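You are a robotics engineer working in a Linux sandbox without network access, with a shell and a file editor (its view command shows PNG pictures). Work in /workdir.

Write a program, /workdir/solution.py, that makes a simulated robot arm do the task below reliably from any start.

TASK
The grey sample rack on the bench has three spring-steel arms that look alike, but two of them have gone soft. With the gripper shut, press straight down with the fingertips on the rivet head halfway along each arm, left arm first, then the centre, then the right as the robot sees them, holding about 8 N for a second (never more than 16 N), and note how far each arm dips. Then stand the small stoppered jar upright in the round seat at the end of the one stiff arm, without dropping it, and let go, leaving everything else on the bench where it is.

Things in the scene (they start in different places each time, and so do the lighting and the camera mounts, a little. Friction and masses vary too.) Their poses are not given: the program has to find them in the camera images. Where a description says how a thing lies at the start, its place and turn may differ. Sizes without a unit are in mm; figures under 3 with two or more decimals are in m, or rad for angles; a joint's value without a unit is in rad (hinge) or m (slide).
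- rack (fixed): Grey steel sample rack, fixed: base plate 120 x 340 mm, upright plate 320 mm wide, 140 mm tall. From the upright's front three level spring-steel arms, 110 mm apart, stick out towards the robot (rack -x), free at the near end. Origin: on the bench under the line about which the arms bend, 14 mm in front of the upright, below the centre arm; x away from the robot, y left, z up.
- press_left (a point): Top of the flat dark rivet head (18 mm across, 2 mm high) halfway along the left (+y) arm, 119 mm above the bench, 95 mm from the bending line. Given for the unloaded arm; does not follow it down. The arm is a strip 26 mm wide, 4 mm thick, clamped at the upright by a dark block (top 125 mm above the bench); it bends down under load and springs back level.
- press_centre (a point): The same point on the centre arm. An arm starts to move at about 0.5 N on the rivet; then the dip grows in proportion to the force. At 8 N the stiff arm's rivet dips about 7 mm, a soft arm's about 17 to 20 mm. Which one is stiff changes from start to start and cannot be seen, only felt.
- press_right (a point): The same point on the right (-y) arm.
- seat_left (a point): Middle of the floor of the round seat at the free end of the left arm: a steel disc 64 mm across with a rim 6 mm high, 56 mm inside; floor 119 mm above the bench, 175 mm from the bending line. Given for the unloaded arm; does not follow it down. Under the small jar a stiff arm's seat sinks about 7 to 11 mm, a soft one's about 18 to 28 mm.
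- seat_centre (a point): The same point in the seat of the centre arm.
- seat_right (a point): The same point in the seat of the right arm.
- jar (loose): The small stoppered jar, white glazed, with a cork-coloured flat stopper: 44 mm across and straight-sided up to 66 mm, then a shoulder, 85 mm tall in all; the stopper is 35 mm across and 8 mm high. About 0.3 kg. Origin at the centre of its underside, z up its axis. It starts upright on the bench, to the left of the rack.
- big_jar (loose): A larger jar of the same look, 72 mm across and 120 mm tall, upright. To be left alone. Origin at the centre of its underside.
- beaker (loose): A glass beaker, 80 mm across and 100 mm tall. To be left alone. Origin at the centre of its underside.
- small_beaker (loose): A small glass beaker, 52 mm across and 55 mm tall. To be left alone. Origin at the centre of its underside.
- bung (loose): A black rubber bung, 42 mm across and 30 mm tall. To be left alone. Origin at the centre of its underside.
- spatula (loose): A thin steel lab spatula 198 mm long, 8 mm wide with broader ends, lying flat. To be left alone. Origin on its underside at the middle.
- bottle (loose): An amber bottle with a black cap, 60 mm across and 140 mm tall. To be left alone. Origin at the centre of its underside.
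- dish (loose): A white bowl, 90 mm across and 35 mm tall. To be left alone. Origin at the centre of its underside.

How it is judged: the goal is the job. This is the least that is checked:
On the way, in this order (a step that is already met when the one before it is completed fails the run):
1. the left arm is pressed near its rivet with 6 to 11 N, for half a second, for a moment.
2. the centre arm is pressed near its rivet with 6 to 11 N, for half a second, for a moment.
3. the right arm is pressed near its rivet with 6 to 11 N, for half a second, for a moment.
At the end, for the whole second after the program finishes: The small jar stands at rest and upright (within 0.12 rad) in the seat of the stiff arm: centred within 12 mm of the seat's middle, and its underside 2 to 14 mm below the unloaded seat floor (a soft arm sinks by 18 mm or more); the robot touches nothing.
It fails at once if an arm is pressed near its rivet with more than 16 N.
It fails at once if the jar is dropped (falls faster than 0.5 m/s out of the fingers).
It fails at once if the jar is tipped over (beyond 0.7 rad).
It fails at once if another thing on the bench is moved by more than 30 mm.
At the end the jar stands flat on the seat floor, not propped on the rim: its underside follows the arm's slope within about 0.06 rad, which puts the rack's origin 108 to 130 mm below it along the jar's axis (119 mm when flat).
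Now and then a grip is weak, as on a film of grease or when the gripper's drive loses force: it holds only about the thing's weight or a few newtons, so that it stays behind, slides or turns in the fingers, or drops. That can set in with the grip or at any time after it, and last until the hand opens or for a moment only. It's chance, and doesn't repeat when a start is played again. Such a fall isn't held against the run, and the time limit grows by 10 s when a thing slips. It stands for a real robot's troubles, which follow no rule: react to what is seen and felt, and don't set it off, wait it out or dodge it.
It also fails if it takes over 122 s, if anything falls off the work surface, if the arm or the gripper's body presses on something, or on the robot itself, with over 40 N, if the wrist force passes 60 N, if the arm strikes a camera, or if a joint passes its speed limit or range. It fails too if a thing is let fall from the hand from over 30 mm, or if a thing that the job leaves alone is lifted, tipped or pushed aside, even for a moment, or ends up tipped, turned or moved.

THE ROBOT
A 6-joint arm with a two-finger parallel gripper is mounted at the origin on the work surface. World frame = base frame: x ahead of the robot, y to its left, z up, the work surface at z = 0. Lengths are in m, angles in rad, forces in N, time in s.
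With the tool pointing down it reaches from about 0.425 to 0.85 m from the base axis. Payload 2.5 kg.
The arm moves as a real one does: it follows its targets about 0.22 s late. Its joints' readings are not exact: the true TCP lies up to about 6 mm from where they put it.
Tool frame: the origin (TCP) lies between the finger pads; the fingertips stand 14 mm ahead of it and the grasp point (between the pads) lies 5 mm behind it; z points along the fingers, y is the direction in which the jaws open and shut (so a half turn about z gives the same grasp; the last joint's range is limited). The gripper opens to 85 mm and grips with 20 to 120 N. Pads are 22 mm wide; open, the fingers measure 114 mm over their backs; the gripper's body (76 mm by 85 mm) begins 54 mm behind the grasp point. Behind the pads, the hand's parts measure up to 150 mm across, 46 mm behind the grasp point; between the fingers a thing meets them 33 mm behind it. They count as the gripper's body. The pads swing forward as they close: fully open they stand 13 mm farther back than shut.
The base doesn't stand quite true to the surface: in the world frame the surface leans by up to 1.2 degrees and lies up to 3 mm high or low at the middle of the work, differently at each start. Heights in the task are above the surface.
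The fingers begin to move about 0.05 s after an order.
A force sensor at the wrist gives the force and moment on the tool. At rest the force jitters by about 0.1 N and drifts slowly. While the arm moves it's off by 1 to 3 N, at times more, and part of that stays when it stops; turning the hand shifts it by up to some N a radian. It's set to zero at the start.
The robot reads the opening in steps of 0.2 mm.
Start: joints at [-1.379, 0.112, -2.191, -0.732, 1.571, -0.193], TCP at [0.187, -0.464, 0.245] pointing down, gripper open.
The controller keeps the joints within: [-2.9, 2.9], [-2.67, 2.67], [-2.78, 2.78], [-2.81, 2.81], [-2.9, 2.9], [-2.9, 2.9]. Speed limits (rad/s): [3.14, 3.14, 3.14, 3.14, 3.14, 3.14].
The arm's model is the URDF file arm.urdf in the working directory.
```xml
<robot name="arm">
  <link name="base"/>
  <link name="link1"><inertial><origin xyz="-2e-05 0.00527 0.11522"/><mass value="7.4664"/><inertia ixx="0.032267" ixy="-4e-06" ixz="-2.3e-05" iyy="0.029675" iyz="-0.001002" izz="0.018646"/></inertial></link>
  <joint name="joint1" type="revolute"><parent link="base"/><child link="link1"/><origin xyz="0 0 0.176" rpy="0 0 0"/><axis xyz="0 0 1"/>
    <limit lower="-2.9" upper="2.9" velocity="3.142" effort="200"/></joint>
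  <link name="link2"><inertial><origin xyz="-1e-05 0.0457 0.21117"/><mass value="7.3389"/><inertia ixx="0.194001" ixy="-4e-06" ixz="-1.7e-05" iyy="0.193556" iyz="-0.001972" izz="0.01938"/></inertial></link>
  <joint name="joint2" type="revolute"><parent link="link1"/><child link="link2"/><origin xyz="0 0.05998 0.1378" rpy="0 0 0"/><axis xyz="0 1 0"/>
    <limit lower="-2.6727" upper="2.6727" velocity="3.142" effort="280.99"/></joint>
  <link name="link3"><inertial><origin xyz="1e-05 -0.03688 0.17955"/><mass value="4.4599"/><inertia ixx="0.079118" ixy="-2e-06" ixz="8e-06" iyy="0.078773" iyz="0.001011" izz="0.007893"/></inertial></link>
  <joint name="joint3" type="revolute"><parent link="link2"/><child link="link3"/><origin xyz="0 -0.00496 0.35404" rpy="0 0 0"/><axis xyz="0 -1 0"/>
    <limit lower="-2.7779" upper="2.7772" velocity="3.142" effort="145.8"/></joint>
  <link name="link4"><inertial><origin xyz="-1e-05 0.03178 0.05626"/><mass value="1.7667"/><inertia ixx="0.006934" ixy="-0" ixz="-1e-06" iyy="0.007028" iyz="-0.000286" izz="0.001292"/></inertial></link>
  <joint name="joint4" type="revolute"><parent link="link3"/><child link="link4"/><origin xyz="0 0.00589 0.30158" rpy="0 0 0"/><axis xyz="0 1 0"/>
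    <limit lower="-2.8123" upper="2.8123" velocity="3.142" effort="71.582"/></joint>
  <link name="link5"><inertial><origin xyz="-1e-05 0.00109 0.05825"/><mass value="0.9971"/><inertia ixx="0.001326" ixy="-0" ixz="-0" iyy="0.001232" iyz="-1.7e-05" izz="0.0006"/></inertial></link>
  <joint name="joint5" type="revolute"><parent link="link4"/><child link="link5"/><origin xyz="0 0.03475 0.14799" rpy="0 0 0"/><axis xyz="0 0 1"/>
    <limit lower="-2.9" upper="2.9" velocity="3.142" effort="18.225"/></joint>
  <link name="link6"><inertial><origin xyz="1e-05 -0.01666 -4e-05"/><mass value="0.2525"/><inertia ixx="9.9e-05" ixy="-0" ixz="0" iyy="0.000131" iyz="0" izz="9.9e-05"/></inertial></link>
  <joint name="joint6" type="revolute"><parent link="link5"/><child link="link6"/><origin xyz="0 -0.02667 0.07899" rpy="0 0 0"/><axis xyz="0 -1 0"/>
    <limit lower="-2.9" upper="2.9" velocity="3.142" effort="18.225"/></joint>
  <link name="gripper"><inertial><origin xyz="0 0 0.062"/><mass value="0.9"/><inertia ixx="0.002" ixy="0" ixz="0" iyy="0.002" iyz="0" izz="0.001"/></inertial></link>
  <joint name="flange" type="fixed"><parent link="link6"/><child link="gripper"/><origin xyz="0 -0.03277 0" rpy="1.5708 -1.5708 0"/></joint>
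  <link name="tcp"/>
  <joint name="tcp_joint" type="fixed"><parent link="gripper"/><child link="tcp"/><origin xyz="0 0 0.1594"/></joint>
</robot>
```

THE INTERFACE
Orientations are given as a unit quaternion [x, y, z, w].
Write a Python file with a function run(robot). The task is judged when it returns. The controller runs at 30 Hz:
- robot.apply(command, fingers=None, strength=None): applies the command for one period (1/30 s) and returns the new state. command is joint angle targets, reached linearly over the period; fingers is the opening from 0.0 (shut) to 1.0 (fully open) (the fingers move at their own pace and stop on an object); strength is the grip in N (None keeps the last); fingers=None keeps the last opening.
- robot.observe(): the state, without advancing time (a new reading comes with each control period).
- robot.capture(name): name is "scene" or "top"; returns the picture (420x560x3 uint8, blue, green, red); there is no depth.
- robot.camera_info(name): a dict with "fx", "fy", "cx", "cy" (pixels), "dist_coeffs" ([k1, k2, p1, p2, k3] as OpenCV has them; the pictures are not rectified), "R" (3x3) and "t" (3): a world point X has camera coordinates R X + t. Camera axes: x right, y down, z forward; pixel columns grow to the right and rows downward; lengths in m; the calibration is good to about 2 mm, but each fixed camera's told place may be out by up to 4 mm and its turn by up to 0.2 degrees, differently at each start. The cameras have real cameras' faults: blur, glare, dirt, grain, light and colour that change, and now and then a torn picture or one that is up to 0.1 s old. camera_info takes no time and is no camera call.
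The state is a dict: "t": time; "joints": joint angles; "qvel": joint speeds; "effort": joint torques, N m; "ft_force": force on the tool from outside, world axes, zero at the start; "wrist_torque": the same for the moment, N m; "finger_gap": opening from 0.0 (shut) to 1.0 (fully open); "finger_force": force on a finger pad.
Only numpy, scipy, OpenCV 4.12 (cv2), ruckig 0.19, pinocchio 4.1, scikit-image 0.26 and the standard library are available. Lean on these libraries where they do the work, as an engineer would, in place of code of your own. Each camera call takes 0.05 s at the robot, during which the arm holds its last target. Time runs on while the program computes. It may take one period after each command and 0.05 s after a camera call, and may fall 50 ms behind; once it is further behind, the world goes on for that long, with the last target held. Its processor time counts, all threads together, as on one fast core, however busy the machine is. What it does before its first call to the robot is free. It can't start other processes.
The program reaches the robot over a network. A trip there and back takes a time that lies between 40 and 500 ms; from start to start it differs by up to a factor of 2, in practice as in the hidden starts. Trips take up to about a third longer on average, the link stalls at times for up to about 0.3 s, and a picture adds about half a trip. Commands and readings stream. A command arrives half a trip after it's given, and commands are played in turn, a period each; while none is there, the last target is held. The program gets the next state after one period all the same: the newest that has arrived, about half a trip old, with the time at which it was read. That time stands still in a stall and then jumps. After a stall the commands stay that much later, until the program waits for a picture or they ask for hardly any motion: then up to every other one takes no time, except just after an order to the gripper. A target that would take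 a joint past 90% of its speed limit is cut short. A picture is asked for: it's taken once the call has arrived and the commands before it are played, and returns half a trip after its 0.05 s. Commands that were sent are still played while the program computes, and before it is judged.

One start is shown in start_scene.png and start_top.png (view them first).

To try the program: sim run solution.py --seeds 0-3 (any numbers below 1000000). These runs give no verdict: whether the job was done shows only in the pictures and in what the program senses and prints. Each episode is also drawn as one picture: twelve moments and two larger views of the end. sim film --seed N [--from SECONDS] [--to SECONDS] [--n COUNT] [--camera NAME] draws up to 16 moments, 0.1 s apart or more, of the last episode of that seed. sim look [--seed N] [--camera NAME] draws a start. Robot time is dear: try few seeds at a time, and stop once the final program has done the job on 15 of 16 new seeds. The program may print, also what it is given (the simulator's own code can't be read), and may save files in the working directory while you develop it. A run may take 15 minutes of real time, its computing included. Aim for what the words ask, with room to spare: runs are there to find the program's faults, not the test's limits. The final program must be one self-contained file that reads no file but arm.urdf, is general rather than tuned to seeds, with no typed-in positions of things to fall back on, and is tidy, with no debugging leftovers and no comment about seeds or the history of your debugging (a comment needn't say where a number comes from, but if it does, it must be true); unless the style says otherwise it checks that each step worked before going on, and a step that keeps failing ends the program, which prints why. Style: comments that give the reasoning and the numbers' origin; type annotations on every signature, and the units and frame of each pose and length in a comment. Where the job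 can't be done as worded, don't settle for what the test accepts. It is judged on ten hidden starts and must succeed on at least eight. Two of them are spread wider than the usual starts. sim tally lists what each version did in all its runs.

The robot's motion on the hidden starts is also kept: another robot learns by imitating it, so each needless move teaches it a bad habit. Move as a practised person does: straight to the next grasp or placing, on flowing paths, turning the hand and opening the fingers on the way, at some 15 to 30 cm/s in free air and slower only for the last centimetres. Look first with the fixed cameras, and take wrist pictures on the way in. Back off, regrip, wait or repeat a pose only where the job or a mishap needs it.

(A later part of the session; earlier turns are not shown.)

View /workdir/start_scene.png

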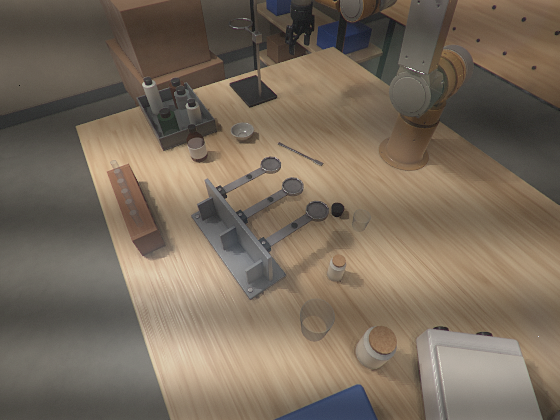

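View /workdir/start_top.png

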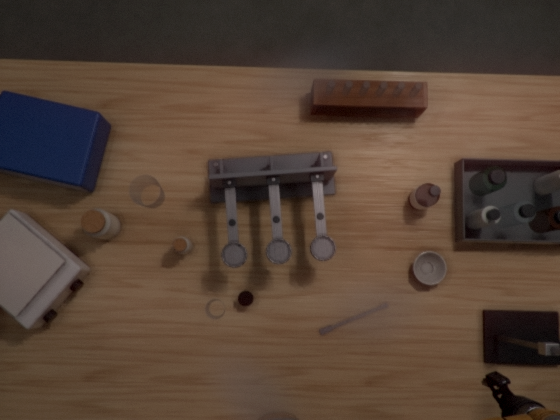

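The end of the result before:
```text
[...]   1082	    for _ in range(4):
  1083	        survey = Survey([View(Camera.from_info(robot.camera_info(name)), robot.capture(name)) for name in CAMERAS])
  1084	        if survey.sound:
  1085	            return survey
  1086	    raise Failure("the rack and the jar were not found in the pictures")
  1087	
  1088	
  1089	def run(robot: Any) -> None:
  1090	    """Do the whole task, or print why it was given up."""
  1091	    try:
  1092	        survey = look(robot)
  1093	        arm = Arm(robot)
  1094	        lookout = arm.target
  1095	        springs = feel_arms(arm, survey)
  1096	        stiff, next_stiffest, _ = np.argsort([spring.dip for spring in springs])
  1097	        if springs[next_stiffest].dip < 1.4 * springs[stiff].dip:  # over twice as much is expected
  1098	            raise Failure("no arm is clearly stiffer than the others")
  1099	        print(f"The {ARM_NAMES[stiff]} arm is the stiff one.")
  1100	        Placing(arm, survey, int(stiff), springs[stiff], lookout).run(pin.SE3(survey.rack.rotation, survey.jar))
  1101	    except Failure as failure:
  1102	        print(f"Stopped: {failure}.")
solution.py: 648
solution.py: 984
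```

```bash
cd /workdir; grep -n "^class \|^def " solution.py; sed -n 262,560p solution.py
```

```bash
cd /workdir; sed -n 560,868p solution.py
```

```text
76:class Failure(Exception):
80:def turn(axis: Array, angle: float) -> Array:
85:def moved(offset: Array) -> pin.SE3:
90:def at(frame: pin.SE3, x: float, y: float, z: float) -> Array:
95:def hand_down(frame: pin.SE3, yaw: float = 0.0) -> Array:
104:class Camera:
144:class Outline:
158:class View:
203:def gradients(image: Array) -> tuple[Array, Array]:
208:def arc(centre: Array, radius: float, start: float, stop: float, count: int) -> Array:
214:def circle(centre: Array, radius: float) -> Array:
219:def line(start: Array, stop: Array, count: int) -> Array:
225:def arm_outline(camera: Camera, rack: pin.SE3, index: int) -> Outline:
242:def jar_outline(camera: Camera, jar: pin.SE3) -> Outline:
262:def rack_points(rack: pin.SE3) -> Array:
276:def in_plain_view(camera: Camera, rack: pin.SE3, jar: Array) -> bool:
283:class Plan:
329:def agree(maps: Sequence[Array], slack: int = 1) -> Array:
335:def search_rack(views: Sequence[View], plan: Plan) -> pin.SE3:
354:def search_jar(views: Sequence[View], plan: Plan, rack: pin.SE3) -> Array:
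383:def search_vessels(views: Sequence[View], rack: pin.SE3, jar: Array) -> Array:
404:class Survey:
488:def distances_to_hand(hand: pin.SE3, points: Array) -> Array:
496:def way_out(backwards: Array, rise: float) -> Array:
505:def clearance(hand: pin.SE3, points: Array) -> float:
516:def past_hand(outline: Outline, camera: Camera, hand: pin.SE3) -> Outline:
524:def plan_grasp(jar: pin.SE3, obstacles: Array) -> pin.SE3:
558:def rounded(corners: Sequence[Array], blends: Sequence[float]) -> Array:
572:class Arm:
710:class Spring:
738:def press(arm: Arm, name: str, highest: float) -> Spring:
785:def feel_arms(arm: Arm, survey: Survey) -> list[Spring]:
812:class Mishap(Exception):
816:class Placing:
1080:def look(robot: Any) -> Survey:
1089:def run(robot: Any) -> None:
def rack_points(rack: pin.SE3) -> Array:
    """Points (world, m) on those edges of the rack that a hand or the jar could run into."""
    def edge(start: Sequence[float], stop: Sequence[float]) -> Array:
        return np.linspace(start, stop, int(np.linalg.norm(np.subtract(stop, start)) / 0.01) + 2)

    parts = [edge((0.014, -0.16, 0.14), (0.014, 0.16, 0.14)), edge((0.02, 0.16, 0.03), (0.02, 0.16, 0.14))]
    for y in ARM_Y:
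        parts += [edge((0.0, y + side, z), (SEAT_X, y + side, z))
                  for side in (STRIP_HALF_WIDTH, -STRIP_HALF_WIDTH) for z in (STRIP_Z - 0.002, FLOOR_Z)]
        parts += [circle(np.array([SEAT_X, y, z]), SEAT_RADIUS) for z in (STRIP_Z - 0.002, RIM_Z)]
        parts.append(edge((-0.01, y - 0.018, RIM_Z), (-0.01, y + 0.018, RIM_Z)))  # the clamp
    return np.concatenate(parts) @ rack.rotation.T + rack.translation


def in_plain_view(camera: Camera, rack: pin.SE3, jar: Array) -> bool:
    """Whether no part of the rack comes between `camera` and the cork of a jar at `jar` (world, m)."""
    cork = jar + JAR_TOP_Z * Z
    sight = (camera.pose.translation - cork) / np.linalg.norm(camera.pose.translation - cork)
    return bool(np.linalg.norm(np.cross(rack_points(rack) - cork, sight), axis=1).min() > CORK_RADIUS)


class Plan:
    """A grid on the bench, onto which pictures are redrawn so that things have their true size."""

    CELL = 0.003  # m, about one pixel of either camera

    def __init__(self, frame: pin.SE3, low: Sequence[float], high: Sequence[float]) -> None:
        """Covers (x, y) from `low` to `high` (m) of `frame`; rows run along x, columns along y."""
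        self.up = frame.rotation[:, 2]
        cells = np.mgrid[low[0]:high[0]:self.CELL, low[1]:high[1]:self.CELL].transpose(1, 2, 0)
        self.points = cells @ frame.rotation[:, :2].T + frame.translation  # world, m

    def draw(self, view: View, height: float) -> Array:
        """The view's tones at `height` (m) above the grid."""
        pixels = view.camera.project(self.points + height * self.up).astype(np.float32)
        return cv2.remap(view.tones, pixels, None, cv2.INTER_LINEAR, borderMode=cv2.BORDER_REPLICATE)

    def peak(self, scores: Array) -> Array:
        """World position (m) of the best cell."""
        return self.points.reshape(-1, 3)[scores.argmax()]

    def distance(self, point: Array) -> Array:
        """Each cell's level distance (m) from a world point."""
        return np.linalg.norm((self.points - point)[..., :2], axis=-1)

    def polar(self, radius: float) -> tuple[Array, Array]:
        """Distance (m) and bearing (rad) over a filter kernel that holds `radius` (m)."""
        half = int(radius / self.CELL) + 2
        rows, columns = np.mgrid[-half:half + 1, -half:half + 1] * self.CELL
        return np.hypot(rows, columns), np.arctan2(rows, columns)

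    def rings(self, image: Array, radius: float, faint: float = 0.04) -> Array:
        """How well (up to 1) edges follow a circle of `radius` (m) around each cell.

        Doubled edge angles make light-on-dark and dark-on-light count alike. Edges with less than
        `faint` contrast per cell count little.
        """
        gx, gy = gradients(image)
        xx, xy, yy = (cv2.transform(g, np.ones((1, 3))) for g in (gx * gx, gx * gy, gy * gy))
        energy = xx + yy + faint**2
        distance, bearing = self.polar(radius)
        ring = np.exp(-0.5 * ((distance - radius) / (0.7 * self.CELL)) ** 2)
        ring /= ring.sum()
        return (cv2.filter2D((xx - yy) / energy, -1, ring * np.cos(2 * bearing))
                + cv2.filter2D(2 * xy / energy, -1, ring * np.sin(2 * bearing)))


def agree(maps: Sequence[Array], slack: int = 1) -> Array:
    """Mean of the cameras' score maps, each free to move `slack` cells for its calibration error."""
    widened = [cv2.dilate(m, None, iterations=slack) for m in maps]
    return cv2.GaussianBlur(sum(widened) / len(maps), (0, 0), 0.5 + 0.5 * slack)


def search_rack(views: Sequence[View], plan: Plan) -> pin.SE3:
    """Rough rack pose: three seat-sized and three rivet-sized circles in the rack's pattern."""
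    images = [plan.draw(view, FLOOR_Z) for view in views]
    seats = agree([plan.rings(image, SEAT_RADIUS - 0.001) for image in images])
    rivets = agree([plan.rings(image, RIVET_RADIUS) for image in images])

    def beside(scores: Array, offset: Array) -> Array:
        shift = np.array([[1, 0, -offset[1] / plan.CELL], [0, 1, -offset[0] / plan.CELL]])
        return cv2.warpAffine(scores, shift, scores.shape[::-1])

    found = []
    for yaw in np.arange(-0.7, 0.71, 0.025):  # the arms point towards the robot, give or take 40 deg
        rotation = turn(Z, yaw)
        arm = seats + 0.5 * beside(rivets, rotation @ X * (RIVET_X - SEAT_X))
        scores = sum(beside(arm, rotation @ Y * y) for y in ARM_Y)
        found.append((scores.max(), pin.SE3(rotation, plan.peak(scores) - rotation @ X * SEAT_X)))
    return max(found, key=lambda item: item[0])[1]


def search_jar(views: Sequence[View], plan: Plan, rack: pin.SE3) -> Array:
    """Rough place (world, m) of what looks most like the upright jar.

    Its cork is a circle of known size and height that is redder than its surroundings on every
    side; the big jar's cork is too wide to pass. An arm of the rack may hide it from one camera,
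    which halves its score, so the best few places are told apart by the jar's whole outline.
    """
    distance, bearing = plan.polar(0.025)
    disc = distance < CORK_RADIUS - 0.0025
    sides = [(abs(distance - JAR_RADIUS) < 0.003) & (np.cos(bearing - b) > 0.7) for b in np.arange(4) * np.pi / 2]
    maps = []
    for view in views:
        image = plan.draw(view, JAR_TOP_Z)
        red = image[..., 1] + 0.5 * image[..., 2]
        inner, *outer = (cv2.filter2D(red, -1, mask / mask.sum()) for mask in (disc, *sides))
        redder = np.clip((inner - np.max(outer, 0)) / 0.3, -1, 1)  # 0.3 is a plainly seen cork
        maps.append(np.maximum(redder + plan.rings(image, CORK_RADIUS), 0))
    scores, found = agree(maps, slack=2), []
    for _ in range(5):
        place = plan.peak(scores)
        qualities = np.array([view.match(jar_outline(view.camera, moved(place)), (-5, -5), (5, 5))[1]
                              for view in views])
        in_view = [in_plain_view(view.camera, rack, place) for view in views]
        merit = scores.max() + qualities.sum() + 2 * min(qualities[in_view], default=0.0)
        found.append(((qualities.min() > JAR_CLEAR, merit), place))  # seen by both cameras comes first
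        scores[plan.distance(place) < 2 * JAR_RADIUS] = 0
    return max(found, key=lambda item: item[0])[1]


def search_vessels(views: Sequence[View], rack: pin.SE3, jar: Array) -> Array:
    """Points (world, m) on the walls of the tall round things near the jar at `jar` (world, m)."""
    # Radius of the rim that is seen, then the thing's radius and height (m): the small beaker, the
    # beaker, and the big jar, whose cork's radius is read from pictures.
    kinds = [(0.025, 0.026, 0.055), (0.039, 0.040, 0.100), (0.028, 0.036, 0.120)]
    plan = Plan(pin.SE3(rack.rotation, jar), (-0.24, -0.24), (0.24, 0.3))  # a leaning hand reaches left
    # Both cameras must see the rim in the same place, which rules out shadows. Glass is faint.
    maps = np.array([np.min([agree([plan.rings(plan.draw(view, height), rim, faint=0.015)]) for view in views], 0)
                     for rim, _, height in kinds])
    for place in (jar, *(at(rack, SEAT_X, y, 0) for y in ARM_Y)):
        maps[:, plan.distance(place) < 0.045] = 0
    walls = [np.empty((0, 3))]
    while maps.max() > 0.4:  # in trial pictures most vessels scored more, and other things less
        kind = maps.max((1, 2)).argmax()
        place, (_, radius, height) = plan.peak(maps[kind]), kinds[kind]
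        walls += [circle(place + z * Z, radius) for z in np.arange(height, 0.03, -0.02)]
        maps[kind] = 0  # there is one of each
        maps[:, plan.distance(place) < radius + 0.025] = 0
    return np.concatenate(walls)


class Survey:
    """Best estimate of the rack, the jar and the cameras from the first pictures and the touches.

    One least-squares fit weighs the sightings against the stated errors of cameras, bench and
    arm. Results are in the frame of the joint readings, so the arm can be sent straight to them.
    """

    MIDDLE = np.array([0.55, 0.0])  # m, world: the middle of the arm's reach, where the bench is told
    # Standard deviations of the unknowns (m, rad); for errors, about half their stated bounds.
    SPREAD = np.concatenate([
        [1.0] * 5,  # rack x, y, yaw and jar x, y: free
        [0.002, 0.011, 0.011],  # bench height, and its slope along x and y
        [0.003],  # height error of the joint readings
        ([0.0025] * 3 + [0.002] * 3) * 2])  # each camera's place and turn
    PIXEL_NOISE, TOUCH_NOISE = 0.3, 0.0006  # px and m, about the scatter seen in trials

    def __init__(self, views: Sequence[View]) -> None:
        self.views = views
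        self.told = [view.camera for view in views]
        world = pin.SE3.Identity()
        rack = search_rack(views, Plan(world, *WITHIN_REACH))
        # The jar starts left of the rack's middle, though not always clear of its arms.
        jar = search_jar(views, Plan(world, (WITHIN_REACH[0][0], rack.translation[1] - 0.05), WITHIN_REACH[1]), rack)
        sightings, qualities = [], []
        for view in views:
            outlines = [arm_outline(view.camera, rack, index) for index in range(3)]
            outlines.append(jar_outline(view.camera, moved(jar)))
            shifts, quality = zip(*(view.match(outline, (-5, -5), (5, 5)) for outline in outlines))
            sightings.append(view.camera.project(self.landmarks(rack, jar)) + shifts)
            qualities.append(quality)
        self.sightings = np.array(sightings)  # px, (camera, landmark, 2)
        self.qualities = np.array(qualities)  # (camera, landmark)
        self.used = self.qualities > [ARM_CLEAR] * 3 + [JAR_CLEAR]
        in_view = np.array([in_plain_view(view.camera, rack, jar) for view in views])
        self.touches: list[tuple[int, float]] = []  # arm index, fingertip height (world, m)
        self.start = np.zeros(len(self.SPREAD))
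        self.start[:5] = *rack.translation[:2], pin.log3(rack.rotation)[2], *jar[:2]
        misfit = self.fit()
        # A wrong find or a torn picture shows as weak matches or as sightings that disagree. The
        # jar's height is known, so one camera will do for it if the rack is in the other's way.
        jar_seen = self.used[:, 3].any() and (self.qualities[in_view, 3] > 0.2).all()
        self.sound = jar_seen and self.used[:, :3].sum(1).min() >= 2 and misfit < 1.0

    @staticmethod
    def landmarks(rack: pin.SE3, jar: Array) -> Array:
        """World positions (m) of the three arms' middles and of the cork's top."""
        return np.array([*(at(rack, ARM_MIDDLE_X, y, FLOOR_Z) for y in ARM_Y),
                         jar + JAR_TOP_Z * rack.rotation[:, 2]])

    def unpack(self, values: Array) -> tuple[pin.SE3, Array, list[Camera]]:
        """The rack's pose, the jar's place (world, m) and the cameras that `values` stand for."""
        height, slope, reading_error = values[5], values[6:8], values[8]
        rack, jar = (np.append(xy, height + slope @ (xy - self.MIDDLE) + reading_error)
                     for xy in (values[0:2], values[3:5]))
        rotation = pin.exp3(np.array([slope[1], -slope[0], 0])) @ turn(Z, values[2])
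        cameras = [camera.corrected(error[:3] + reading_error * Z, error[3:])
                   for camera, error in zip(self.told, values[9:].reshape(2, 6))]
        return pin.SE3(rotation, rack), jar, cameras

    def fit(self) -> float:
        """Update rack, jar and cameras; returns the worst sighting's misfit (px)."""
        def residuals(scaled: Array) -> Array:
            rack, jar, cameras = self.unpack(self.start + scaled * self.SPREAD)
            points = self.landmarks(rack, jar)
            seen = (np.array([camera.project(points) for camera in cameras]) - self.sightings) * self.used[..., None]
            felt = np.array([at(rack, RIVET_X, ARM_Y[i], FLOOR_Z)[2] - z for i, z in self.touches])
            return np.concatenate([seen.ravel() / self.PIXEL_NOISE, felt / self.TOUCH_NOISE, scaled])

        result = least_squares(residuals, np.zeros(len(self.SPREAD)), method="lm", ftol=1e-3)
        self.rack, self.jar, self.cameras = self.unpack(self.start + result.x * self.SPREAD)
        for view, camera in zip(self.views, self.cameras):
            view.camera = camera
        return float(abs(result.fun[:self.sightings.size]).max() * self.PIXEL_NOISE)


# ------------------------------------------------------------------------------------------ grasps

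# The hand at OPENING as boxes that run back from the tips (m): half-width across the jaws and along
# them, and how far behind the grasp point each begins. Pads, two steps of linkage, body, wrist; the
# linkage's thickness and the wrist's width are judged from pictures.
HAND_BOXES = np.array([[0.011, 0.050, -0.017], [0.014, 0.060, 0.015], [0.020, 0.072, 0.030],
                       [0.038, 0.043, 0.054], [0.048, 0.048, 0.150]])


def distances_to_hand(hand: pin.SE3, points: Array) -> Array:
    """Distance (m, negative inside) from `points` (..., 3) to each of the boxes of the TCP pose `hand`."""
    local = (points - hand.translation) @ hand.rotation
    extent = np.stack([abs(local[..., 0]), abs(local[..., 1]), local[..., 2] + GRASP_BEHIND], -1)
    beyond = extent[..., None, :] - HAND_BOXES * [1, 1, -1]
    return np.linalg.norm(np.maximum(beyond, 0), axis=-1) + np.minimum(beyond.max(-1), 0)


def way_out(backwards: Array, rise: float) -> Array:
    """Shift (m) along the hand's axis `backwards` (a unit vector), after which it goes straight up.

    It ends when it has risen by `rise` (m) or gone 70 mm sideways, which takes the jar out from
    under an arm.
    """
    return backwards * min(rise / backwards[2], 0.07 / (np.hypot(*backwards[:2]) + 1e-9))


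def clearance(hand: pin.SE3, points: Array) -> float:
    """Least gap (m) to `points` as the hand takes the jar out; both are in the jar frame."""
    out = way_out(-hand.rotation[:, 2], RIM_Z)
    shifts = np.concatenate([np.linspace(0 * out, out, 7), np.linspace(out, [*out[:2], RIM_Z], 4)[1:]])
    local = points - shifts[:, None]
    sideways = np.hypot(local[..., 0], local[..., 1]) - JAR_RADIUS
    to_jar = np.maximum(sideways, abs(local[..., 2] - JAR_TOP_Z / 2) - JAR_TOP_Z / 2)
    # The boxes run back for ever, so the poses along the hand's own axis need no test.
    return float(min(to_jar.min(), distances_to_hand(hand, local[[0, 7, 8, 9]]).min()))


def past_hand(outline: Outline, camera: Camera, hand: pin.SE3) -> Outline:
    """The strokes of `outline` that the gripper's body and the wrist (TCP at `hand`, world) leave in view."""
    middles = outline.strokes.mean(1, keepdims=True)
    rays = middles + (camera.pose.translation - middles) * np.arange(0.01, 0.3, 0.01)[:, None]
    seen = distances_to_hand(hand, rays)[..., -2:].min((1, 2)) > 0
    return Outline(outline.strokes[seen], outline.changes[seen])


def plan_grasp(jar: pin.SE3, obstacles: Array) -> pin.SE3:
    """The TCP's pose (jar frame) for gripping the jar (world) among `obstacles` (world points, m).

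    Straight down with the jaws along the rack's arms is best, as the hand stands so after
    pressing. Where that leaves too little room the hand turns, and if need be leans about the
    line between its pads, which keeps them flat on the jar's side.
    """
    ample = 0.015  # m, over twice the aiming error: more room than this gains nothing
    points = (obstacles - jar.translation) @ jar.rotation
    best = (-np.inf, -np.inf, pin.SE3.Identity())  # merit, room, pose
    for lean in np.radians([0, 10, 17, 24, 32, 45, 60]):  # at 60 deg the wrist just clears the big jar
        near = points[np.hypot(points[:, 0], points[:, 1]) < 0.11 + 0.25 * np.sin(lean)]
        near = np.concatenate([near, [[1.0, 1.0, 0.0]]])  # never empty
        # A leaning palm is nearer to the cork's edge. A higher grip holds less of the jar's side.
        options = [(yaw, GRASP_Z + 0.002 * (lean > 0) + higher, higher) for higher in (0.0, 0.005)
                   for yaw in np.radians(np.arange(-180, 180, 10) if lean else np.arange(-90, 90, 10))]
        for yaw, height, higher in options:
            rotation = hand_down(pin.SE3.Identity(), yaw) @ turn(Y, lean)
            hand = pin.SE3(rotation, height * Z + GRASP_BEHIND * rotation[:, 2])
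            wrist = at(jar * hand, 0, 0, -0.22)  # m, world: near the fifth joint
            # m of room that the turn, the lean and the higher grip each have to buy.
            cost = 0.004 * abs(np.arcsin(np.sin(yaw))) + 0.008 * lean + 0.6 * higher
            if ample - cost <= best[0] or (lean and not 0.42 < np.hypot(*wrist[:2]) < 0.8):
                continue
            room = clearance(hand, near)
            best = max(best, (min(room, ample) - cost, room, hand), key=lambda item: item[0])
    if best[1] < -0.003:  # the boxes are a few mm larger than the rounded parts inside them
        raise Failure("there is no room for the hand round the jar")
    return best[2]


# ------------------------------------------------------------------------------------------ motion


def rounded(corners: Sequence[Array], blends: Sequence[float]) -> Array:
    """Points (m) along a polyline whose inner corners are cut by parabolas, `blends` (m) each way."""
    share = np.linspace(0, 1, 40)[:, None]
```

```text
    share = np.linspace(0, 1, 40)[:, None]
    pieces = [corners[0][None]]
    for i, blend in enumerate(blends, 1):
        ends = []
        for j in (i - 1, i + 1):
            leg = corners[j] - corners[i]
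            spare = 1.0 if j in (0, len(corners) - 1) else 0.5  # inner legs serve two corners
            ends.append(corners[i] + leg * min(spare, blend / max(np.linalg.norm(leg), 1e-9)))
        pieces.append((1 - share) ** 2 * ends[0] + 2 * share * (1 - share) * corners[i] + share**2 * ends[1])
    return np.concatenate([*pieces, corners[-1][None]])


class Arm:
    """Cartesian motion of the TCP, and the readings that come back."""

    SPEED, GENTLE_SPEED = 0.28, 0.03  # m/s, in free air and when about to touch
    ACCELERATION = 0.6  # m/s^2, along the path and round bends
    # rad/s about world x, y, z. Tilting swings the whole forearm; turning takes the last joint only.
    TURN_RATES = np.array([0.3, 0.3, 1.2])
    INNER_REACH = 0.44  # m from the base axis: just outside the stated 0.425
    KNOCK = 25.0  # N at the wrist: twice what any step needs, well under the limit of 60

    def __init__(self, robot: Any) -> None:
        self.robot = robot
        self.model = pin.buildModelFromUrdf("arm.urdf")
        self.data = self.model.createData()
        self.tcp = self.model.getFrameId("tcp")
        self.state = robot.observe()
        self.joints = np.array(self.state["joints"], float)  # last target, rad
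        self.target = self.forward(self.joints)  # last target of the TCP, world
        self.opening, self.strength = STROKE, GRIP  # m and N, sent with every command
        self.heights: list[float] = []  # m, world: the TCP at each new reading
        self.forces: list[float] = []  # N, upwards on the tool at each new reading

    def forward(self, joints: Array) -> pin.SE3:
        pin.framesForwardKinematics(self.model, self.data, np.asarray(joints, float))
        return self.data.oMf[self.tcp].copy()

    @property
    def pose(self) -> pin.SE3:
        """The TCP (world) at the newest reading."""
        return self.forward(self.state["joints"])

    @property
    def gap(self) -> float:
        """Opening between the pads (m) at the newest reading."""
        return self.state["finger_gap"] * STROKE

    def force(self, count: int) -> float:
        """Upward force on the tool (N), averaged over the last `count` readings."""
        return float(np.mean(self.forces[-count:]))

    def send(self, target: pin.SE3) -> None:
        """Command the TCP to `target` (world) for one period."""
        joints = self.joints.copy()
        for _ in range(3):  # Newton steps: each target is within a centimetre of the last
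            now = self.forward(joints)
            error = np.concatenate([target.translation - now.translation,
                                    pin.log3(target.rotation @ now.rotation.T)])
            jacobian = pin.computeFrameJacobian(self.model, self.data, joints, self.tcp, pin.LOCAL_WORLD_ALIGNED)
            joints += np.linalg.solve(jacobian, error)
        if (np.any(abs(joints) > self.model.upperPositionLimit - 0.02)
                or np.any(abs(joints - self.joints) > 0.8 * self.model.velocityLimit * PERIOD)):
            raise Failure(f"the arm cannot reach {target.translation.round(3)}")
        self.joints, self.target = joints, target
        last_time = self.state["t"]
        self.state = self.robot.apply(joints, fingers=self.opening / STROKE, strength=self.strength)
        if self.state["t"] > last_time:  # a stalled link repeats its last reading
            self.heights.append(self.pose.translation[2])
            self.forces.append(self.state["ft_force"][2])

    def hold(self, seconds: float, until: Callable[[], bool] = lambda: False) -> bool:
        """Stand still for `seconds` at most; True as soon as `until` holds."""
        for _ in range(round(seconds / PERIOD)):
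            if until():
                return True
            self.send(self.target)
        return until()

    def arrived(self) -> bool:
        """Whether the readings have caught up with the target; the jar's weight sags it 0.6 mm."""
        return bool(np.linalg.norm(self.pose.translation - self.target.translation) < 0.0015)

    def travel(self, goal: pin.SE3, vias: Sequence[tuple[Array, float]] = (), gently: float = 0.0,
               turning: tuple[float, float] = (0.0, 0.0), watch: Callable[[], bool] = lambda: False) -> bool:
        """Flow to `goal` (world) past `vias`: corners (world, m) and how far (m) each is rounded.

        The last `gently` (m) are taken slowly. The hand turns on the way, except on the first
        and the last stretch, whose lengths (m) are `turning`. `watch` is called every period; once it returns True the arm brakes along its
        path, and the result is False.
        """
        start = self.target
        points = rounded([start.translation, *(p for p, _ in vias), goal.translation], [b for _, b in vias])
        marks = np.append(0, np.cumsum(np.linalg.norm(np.diff(points, axis=0), axis=1) + 1e-9))
        way = np.linspace(0, marks[-1], int(marks[-1] / 0.002) + 4)  # m along the path
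        path = np.column_stack([np.interp(way, marks, column) for column in points.T])
        twist = pin.log3(goal.rotation @ start.rotation.T)
        before, after = np.array(turning) * min(1.0, 0.8 * way[-1] / (sum(turning) + 1e-9))
        share = np.clip((way - before) / (way[-1] - before - after), 0, 1)
        turned = share * share * (3 - 2 * share)

        # The fastest speed at each point that bends, turning and braking for what follows allow.
        bend = np.linalg.norm(np.gradient(np.gradient(path, way, axis=0), way, axis=0), axis=1)
        turning_time = np.linalg.norm(twist / self.TURN_RATES) * np.gradient(turned, way)  # s/m
        limit = np.minimum(np.sqrt(self.ACCELERATION / (bend + 1e-9)), 1 / (turning_time + 1e-9))
        limit = np.minimum(limit, np.where(way < way[-1] - gently, self.SPEED, self.GENTLE_SPEED))
        limit[-1] = 0.0
        braking = 2 * self.ACCELERATION * way
        squared = np.minimum.accumulate((limit**2 + braking)[::-1])[::-1] - braking

        done, pace, stopping = 0.0, 0.0, False
        while done < way[-1]:
            if np.linalg.norm(self.state["ft_force"]) > self.KNOCK:
                raise Failure(f"the hand ran into something near {self.pose.translation.round(3)}")
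            stopping = stopping or watch()
            allowed = np.sqrt(max(np.interp(done + pace * PERIOD / 2, way, squared), 1e-4))
            pace = min(allowed, pace + (-2 if stopping else 1) * self.ACCELERATION * PERIOD)
            if pace <= 0:
                break
            done = min(done + pace * PERIOD, way[-1])
            self.send(pin.SE3(pin.exp3(twist * np.interp(done, way, turned)) @ start.rotation,
                              np.array([np.interp(done, way, column) for column in path.T])))
        return not stopping

    def handiest(self, goals: Sequence[pin.SE3]) -> pin.SE3:
        """Of TCP poses (world) that differ by a half turn, the lesser turn that the wrist allows."""
        (x0, y0, _), (x1, y1, _) = self.target.translation, goals[0].translation
        swing = np.arctan2(y1, x1) - np.arctan2(y0, x0)  # about what the first joint will turn by

        def cost(pose: pin.SE3) -> tuple[bool, float]:
            yaw = pin.log3(pose.rotation @ self.target.rotation.T)[2]
            return abs(self.joints[5] + swing - yaw) > self.model.upperPositionLimit[5] - 0.15, abs(yaw)

        return min(goals, key=cost)

    def bow(self, start: Array, stop: Array) -> list[tuple[Array, float]]:
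        """A via that bends a level leg (world, m) round the base, if it would pass too close."""
        middle = (start + stop) / 2
        radius = np.hypot(middle[0], middle[1])
        lack = min(self.INNER_REACH, np.hypot(*start[:2]), np.hypot(*stop[:2])) - radius
        if lack < 0.005:
            return []
        # The parabola passes about halfway to its corner.
        return [(middle + 2 * lack * np.append(middle[:2] / radius, 0), np.inf)]


# ---------------------------------------------------------------------------------------- pressing


@dataclass
class Spring:
    """What a press showed of one arm, at its rivet."""

    touch: float  # m, world: the TCP's height when the fingertips met the rivet
    stiffness: float  # N/m
    zero: float  # N, what the wrist sensor read in free air

    @property
    def dip(self) -> float:
        """How far (m) the rivet dips under the press force."""
        return (PRESS_FORCE - PRELOAD) / self.stiffness

    @staticmethod
    def fit(heights: Array, forces: Array) -> "Spring":
        """Fit a level force in free air, then the preload and a straight rise, to a descent.

        Fitting the zero anew for each press removes the offset that moving leaves in the sensor.
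        """
        touches = heights.min() + np.arange(0, 0.028, 0.0002)[:, None]
        dips = np.maximum(touches - heights, 0)
        rest = forces - PRELOAD * np.minimum(dips / 0.0003, 1)
        centred = dips - dips.mean(1, keepdims=True)
        slopes = np.clip((centred * rest).sum(1) / ((centred**2).sum(1) + 1e-12), 0.8 * SOFTEST, 1.3 * STIFFEST)
        zeros = rest - slopes[:, None] * dips
        best = zeros.var(1).argmin()
        return Spring(float(touches[best, 0]), float(slopes[best]), float(zeros[best].mean()))


def press(arm: Arm, name: str, highest: float) -> Spring:
    """From just above a rivet, press with 8 N for a second.

    `highest` is the greatest TCP height (world, m) at which the fingertips could meet the rivet.
    Readings are up to a second behind the commands, too late to stop on. So the target never goes
    below the height at which the newest reading predicts 8 N, and the arm counts as the stiffest
    kind until its dip shows otherwise. No delay or stall can then cause an overload.
    """
    first = len(arm.heights) - 1  # the lagging readings still show the way in, and give the zero
    outwards = np.append(arm.target.translation[:2], 0) / np.hypot(*arm.target.translation[:2])
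    pace, steady_since = 0.0, None
    for _ in range(round(12 / PERIOD)):  # four times as long as a press takes
        top = first + int(np.argmax(arm.heights[first:]))  # before the hop's top is the last press
        spring = Spring.fit(np.array(arm.heights[top:]), np.array(arm.forces[top:]))
        height, force = np.mean(arm.heights[-3:]), arm.force(3) - spring.zero
        target = arm.target.translation.copy()

        if force > 2.5 and height < highest:  # in contact, beyond the sensor's noise
            # The preload is left in the force, which errs towards stiff while the dip is small.
            stiffness = np.clip(force / max(spring.touch - height, 1e-4), SOFTEST, STIFFEST)
            goal = height - min((PRESS_FORCE - force) / stiffness, 0.012)
            # Offset the servos' outward give under the load now commanded, or the tips drag on
            # the rivet with nearly as much force as they press with.
            load = (force / stiffness + height - target[2]) / (1 / stiffness + GIVE_UP)
            drag = (arm.pose.translation - target) @ outwards - GIVE_OUT * np.clip(load, 0, PRESS_FORCE)
            target += 0.25 * drag * outwards
        elif height > highest - 0.03:
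            goal = min(height + force / STIFFEST, highest) - PRESS_FORCE / STIFFEST
        else:
            raise Failure(f"felt nothing where the {name} arm should be")

        if abs(force - PRESS_FORCE) > 0.8:
            steady_since = None
        elif steady_since is None:
            steady_since = arm.state["t"]
        elif arm.state["t"] - steady_since > 0.75:  # the arm's lag and a trip make up the second
            return spring

        to_go = target[2] - (goal - PRESS_FORCE * GIVE_UP)
        if to_go < 0 and force < PRESS_FORCE + 0.6:
            to_go = 0.0  # back up for a real excess only, not for noise
        # 16 mm/s covers the 8 mm that the target may lead by in a typical delay, so it seldom waits.
        pace += 0.5 * (np.clip(6 * to_go, -0.016, 0.016) - pace)
        arm.send(pin.SE3(arm.target.rotation, target - pace * PERIOD * Z))
    raise Failure(f"could not hold {PRESS_FORCE:.0f} N on the {name} arm")


def feel_arms(arm: Arm, survey: Survey) -> list[Spring]:
    """Press the three rivets, left to right; ends with the fingers still on the last."""
    arm.opening = 0.0
    springs: list[Spring] = []
    for index, name in enumerate(ARM_NAMES):
        touch = at(survey.rack, RIVET_X, ARM_Y[index], FLOOR_Z + TIP)  # world, m: the TCP at touch
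        here = arm.target.translation
        if index == 0:
            doubt = 0.009  # m: bench and joint readings may be off by 3 and 6 mm
            above = touch + 0.06 * Z
            vias = [*arm.bow(here, above), (above, 0.05)]
        else:
            doubt = 0.003  # m: after a touch only the lean remains, 1.2 deg over 110 mm
            lifted = np.append(here[:2], springs[-1].touch + 0.028)
            vias = [(lifted, 0.026), (touch + 0.028 * Z, 0.023)]
        # The jaws shut along the strip: the tips are narrow that way and stay on a tilting rivet.
        arm.travel(pin.SE3(hand_down(survey.rack), touch + (doubt + 0.002) * Z), vias, turning=(0.0, 0.04))
        springs.append(press(arm, name, touch[2] + doubt))
        print(f"The {name} arm dips {springs[-1].dip * 1000:.1f} mm under {PRESS_FORCE:.0f} N.")
        survey.touches.append((index, springs[-1].touch - TIP))
        survey.fit()
    return springs


# ----------------------------------------------------------------------------- picking and placing


class Mishap(Exception):
    """One try at picking and placing went wrong; the message says how."""


class Placing:
    """Gets the jar from wherever it stands into one seat."""

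    CLEARER = 0.05  # gain in match quality that shows a tilt

    def __init__(self, arm: Arm, survey: Survey, index: int, spring: Spring, lookout: pin.SE3) -> None:
        """`lookout` is a TCP pose (world) at which the arm hides nothing from the cameras."""
        self.arm, self.rack, self.cameras = arm, survey.rack, dict(zip(CAMERAS, survey.cameras))
        self.index, self.spring, self.lookout = index, spring, lookout
        self.views = survey.views  # the newest pair of pictures with the arm out of the way
        self.up = self.rack.rotation[:, 2]
        self.weight = JAR_WEIGHT  # N
        # Match quality that counts as seeing the jar. Haze and dim light lower all qualities, so it
        # goes by the first sighting; in trials later ones kept over 0.7 of that.
        self.seen = 0.6 * max(survey.qualities[1, 3], 0.33)
        # rad from the rack's x: at the seat the jaws stand square to the scene camera, so that it
        # sees the jar between the fingers. Beyond -0.6 the wrist could run out of range.
        eye = self.seat(0.0).actInv(self.cameras["scene"].pose.translation)
        self.seat_yaw = max(np.arctan2(eye[1], eye[0]) - np.pi / 2, -0.6)

    def view(self, name: str) -> View:
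        return View(self.cameras[name], self.arm.robot.capture(name))

    def seat(self, load: float) -> pin.SE3:
        """The seat's floor (world) under `load` (N): the arm turns about its bending line."""
        at_rivet = max(load * SEAT_X / RIVET_X - PRELOAD, 0.0)
        bend = pin.SE3(turn(Y, at_rivet / self.spring.stiffness / RIVET_X), STRIP_Z * Z)
        return self.rack * bend * moved(np.array([SEAT_X, ARM_Y[self.index], FLOOR_Z - STRIP_Z]))

    def weigh(self, weight: float) -> None:
        """Note the jar's `weight` (N), unless it is so far off that the sensor's zero must have shifted."""
        if abs(weight - JAR_WEIGHT) < 0.3 * JAR_WEIGHT:
            self.weight = weight

    def height(self, point: Array) -> float:
        """How far (m) a world point is above the bench."""
        return float(self.rack.actInv(point)[2])

    def raised(self, point: Array, height: float) -> Array:
        """The world point (m) over `point` at `height` (m) above the bench."""
        return point + (height - self.height(point)) * self.up

    def on_bench(self, jar: pin.SE3) -> bool:
        """Whether the jar (world) stands on the bench rather than up in the seat."""
        return self.height(jar.translation) < FLOOR_Z / 2

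    def lost(self) -> bool:
        """Whether the fingers have closed to well under the stopper's width."""
        return self.arm.gap < 0.02

    def corners_out(self, hand: pin.SE3, level: float, blend: float) -> tuple[list[tuple[Array, float]], float]:
        """Vias from a TCP pose (world) up to `level` (m above the bench), and the way's length (m).
```

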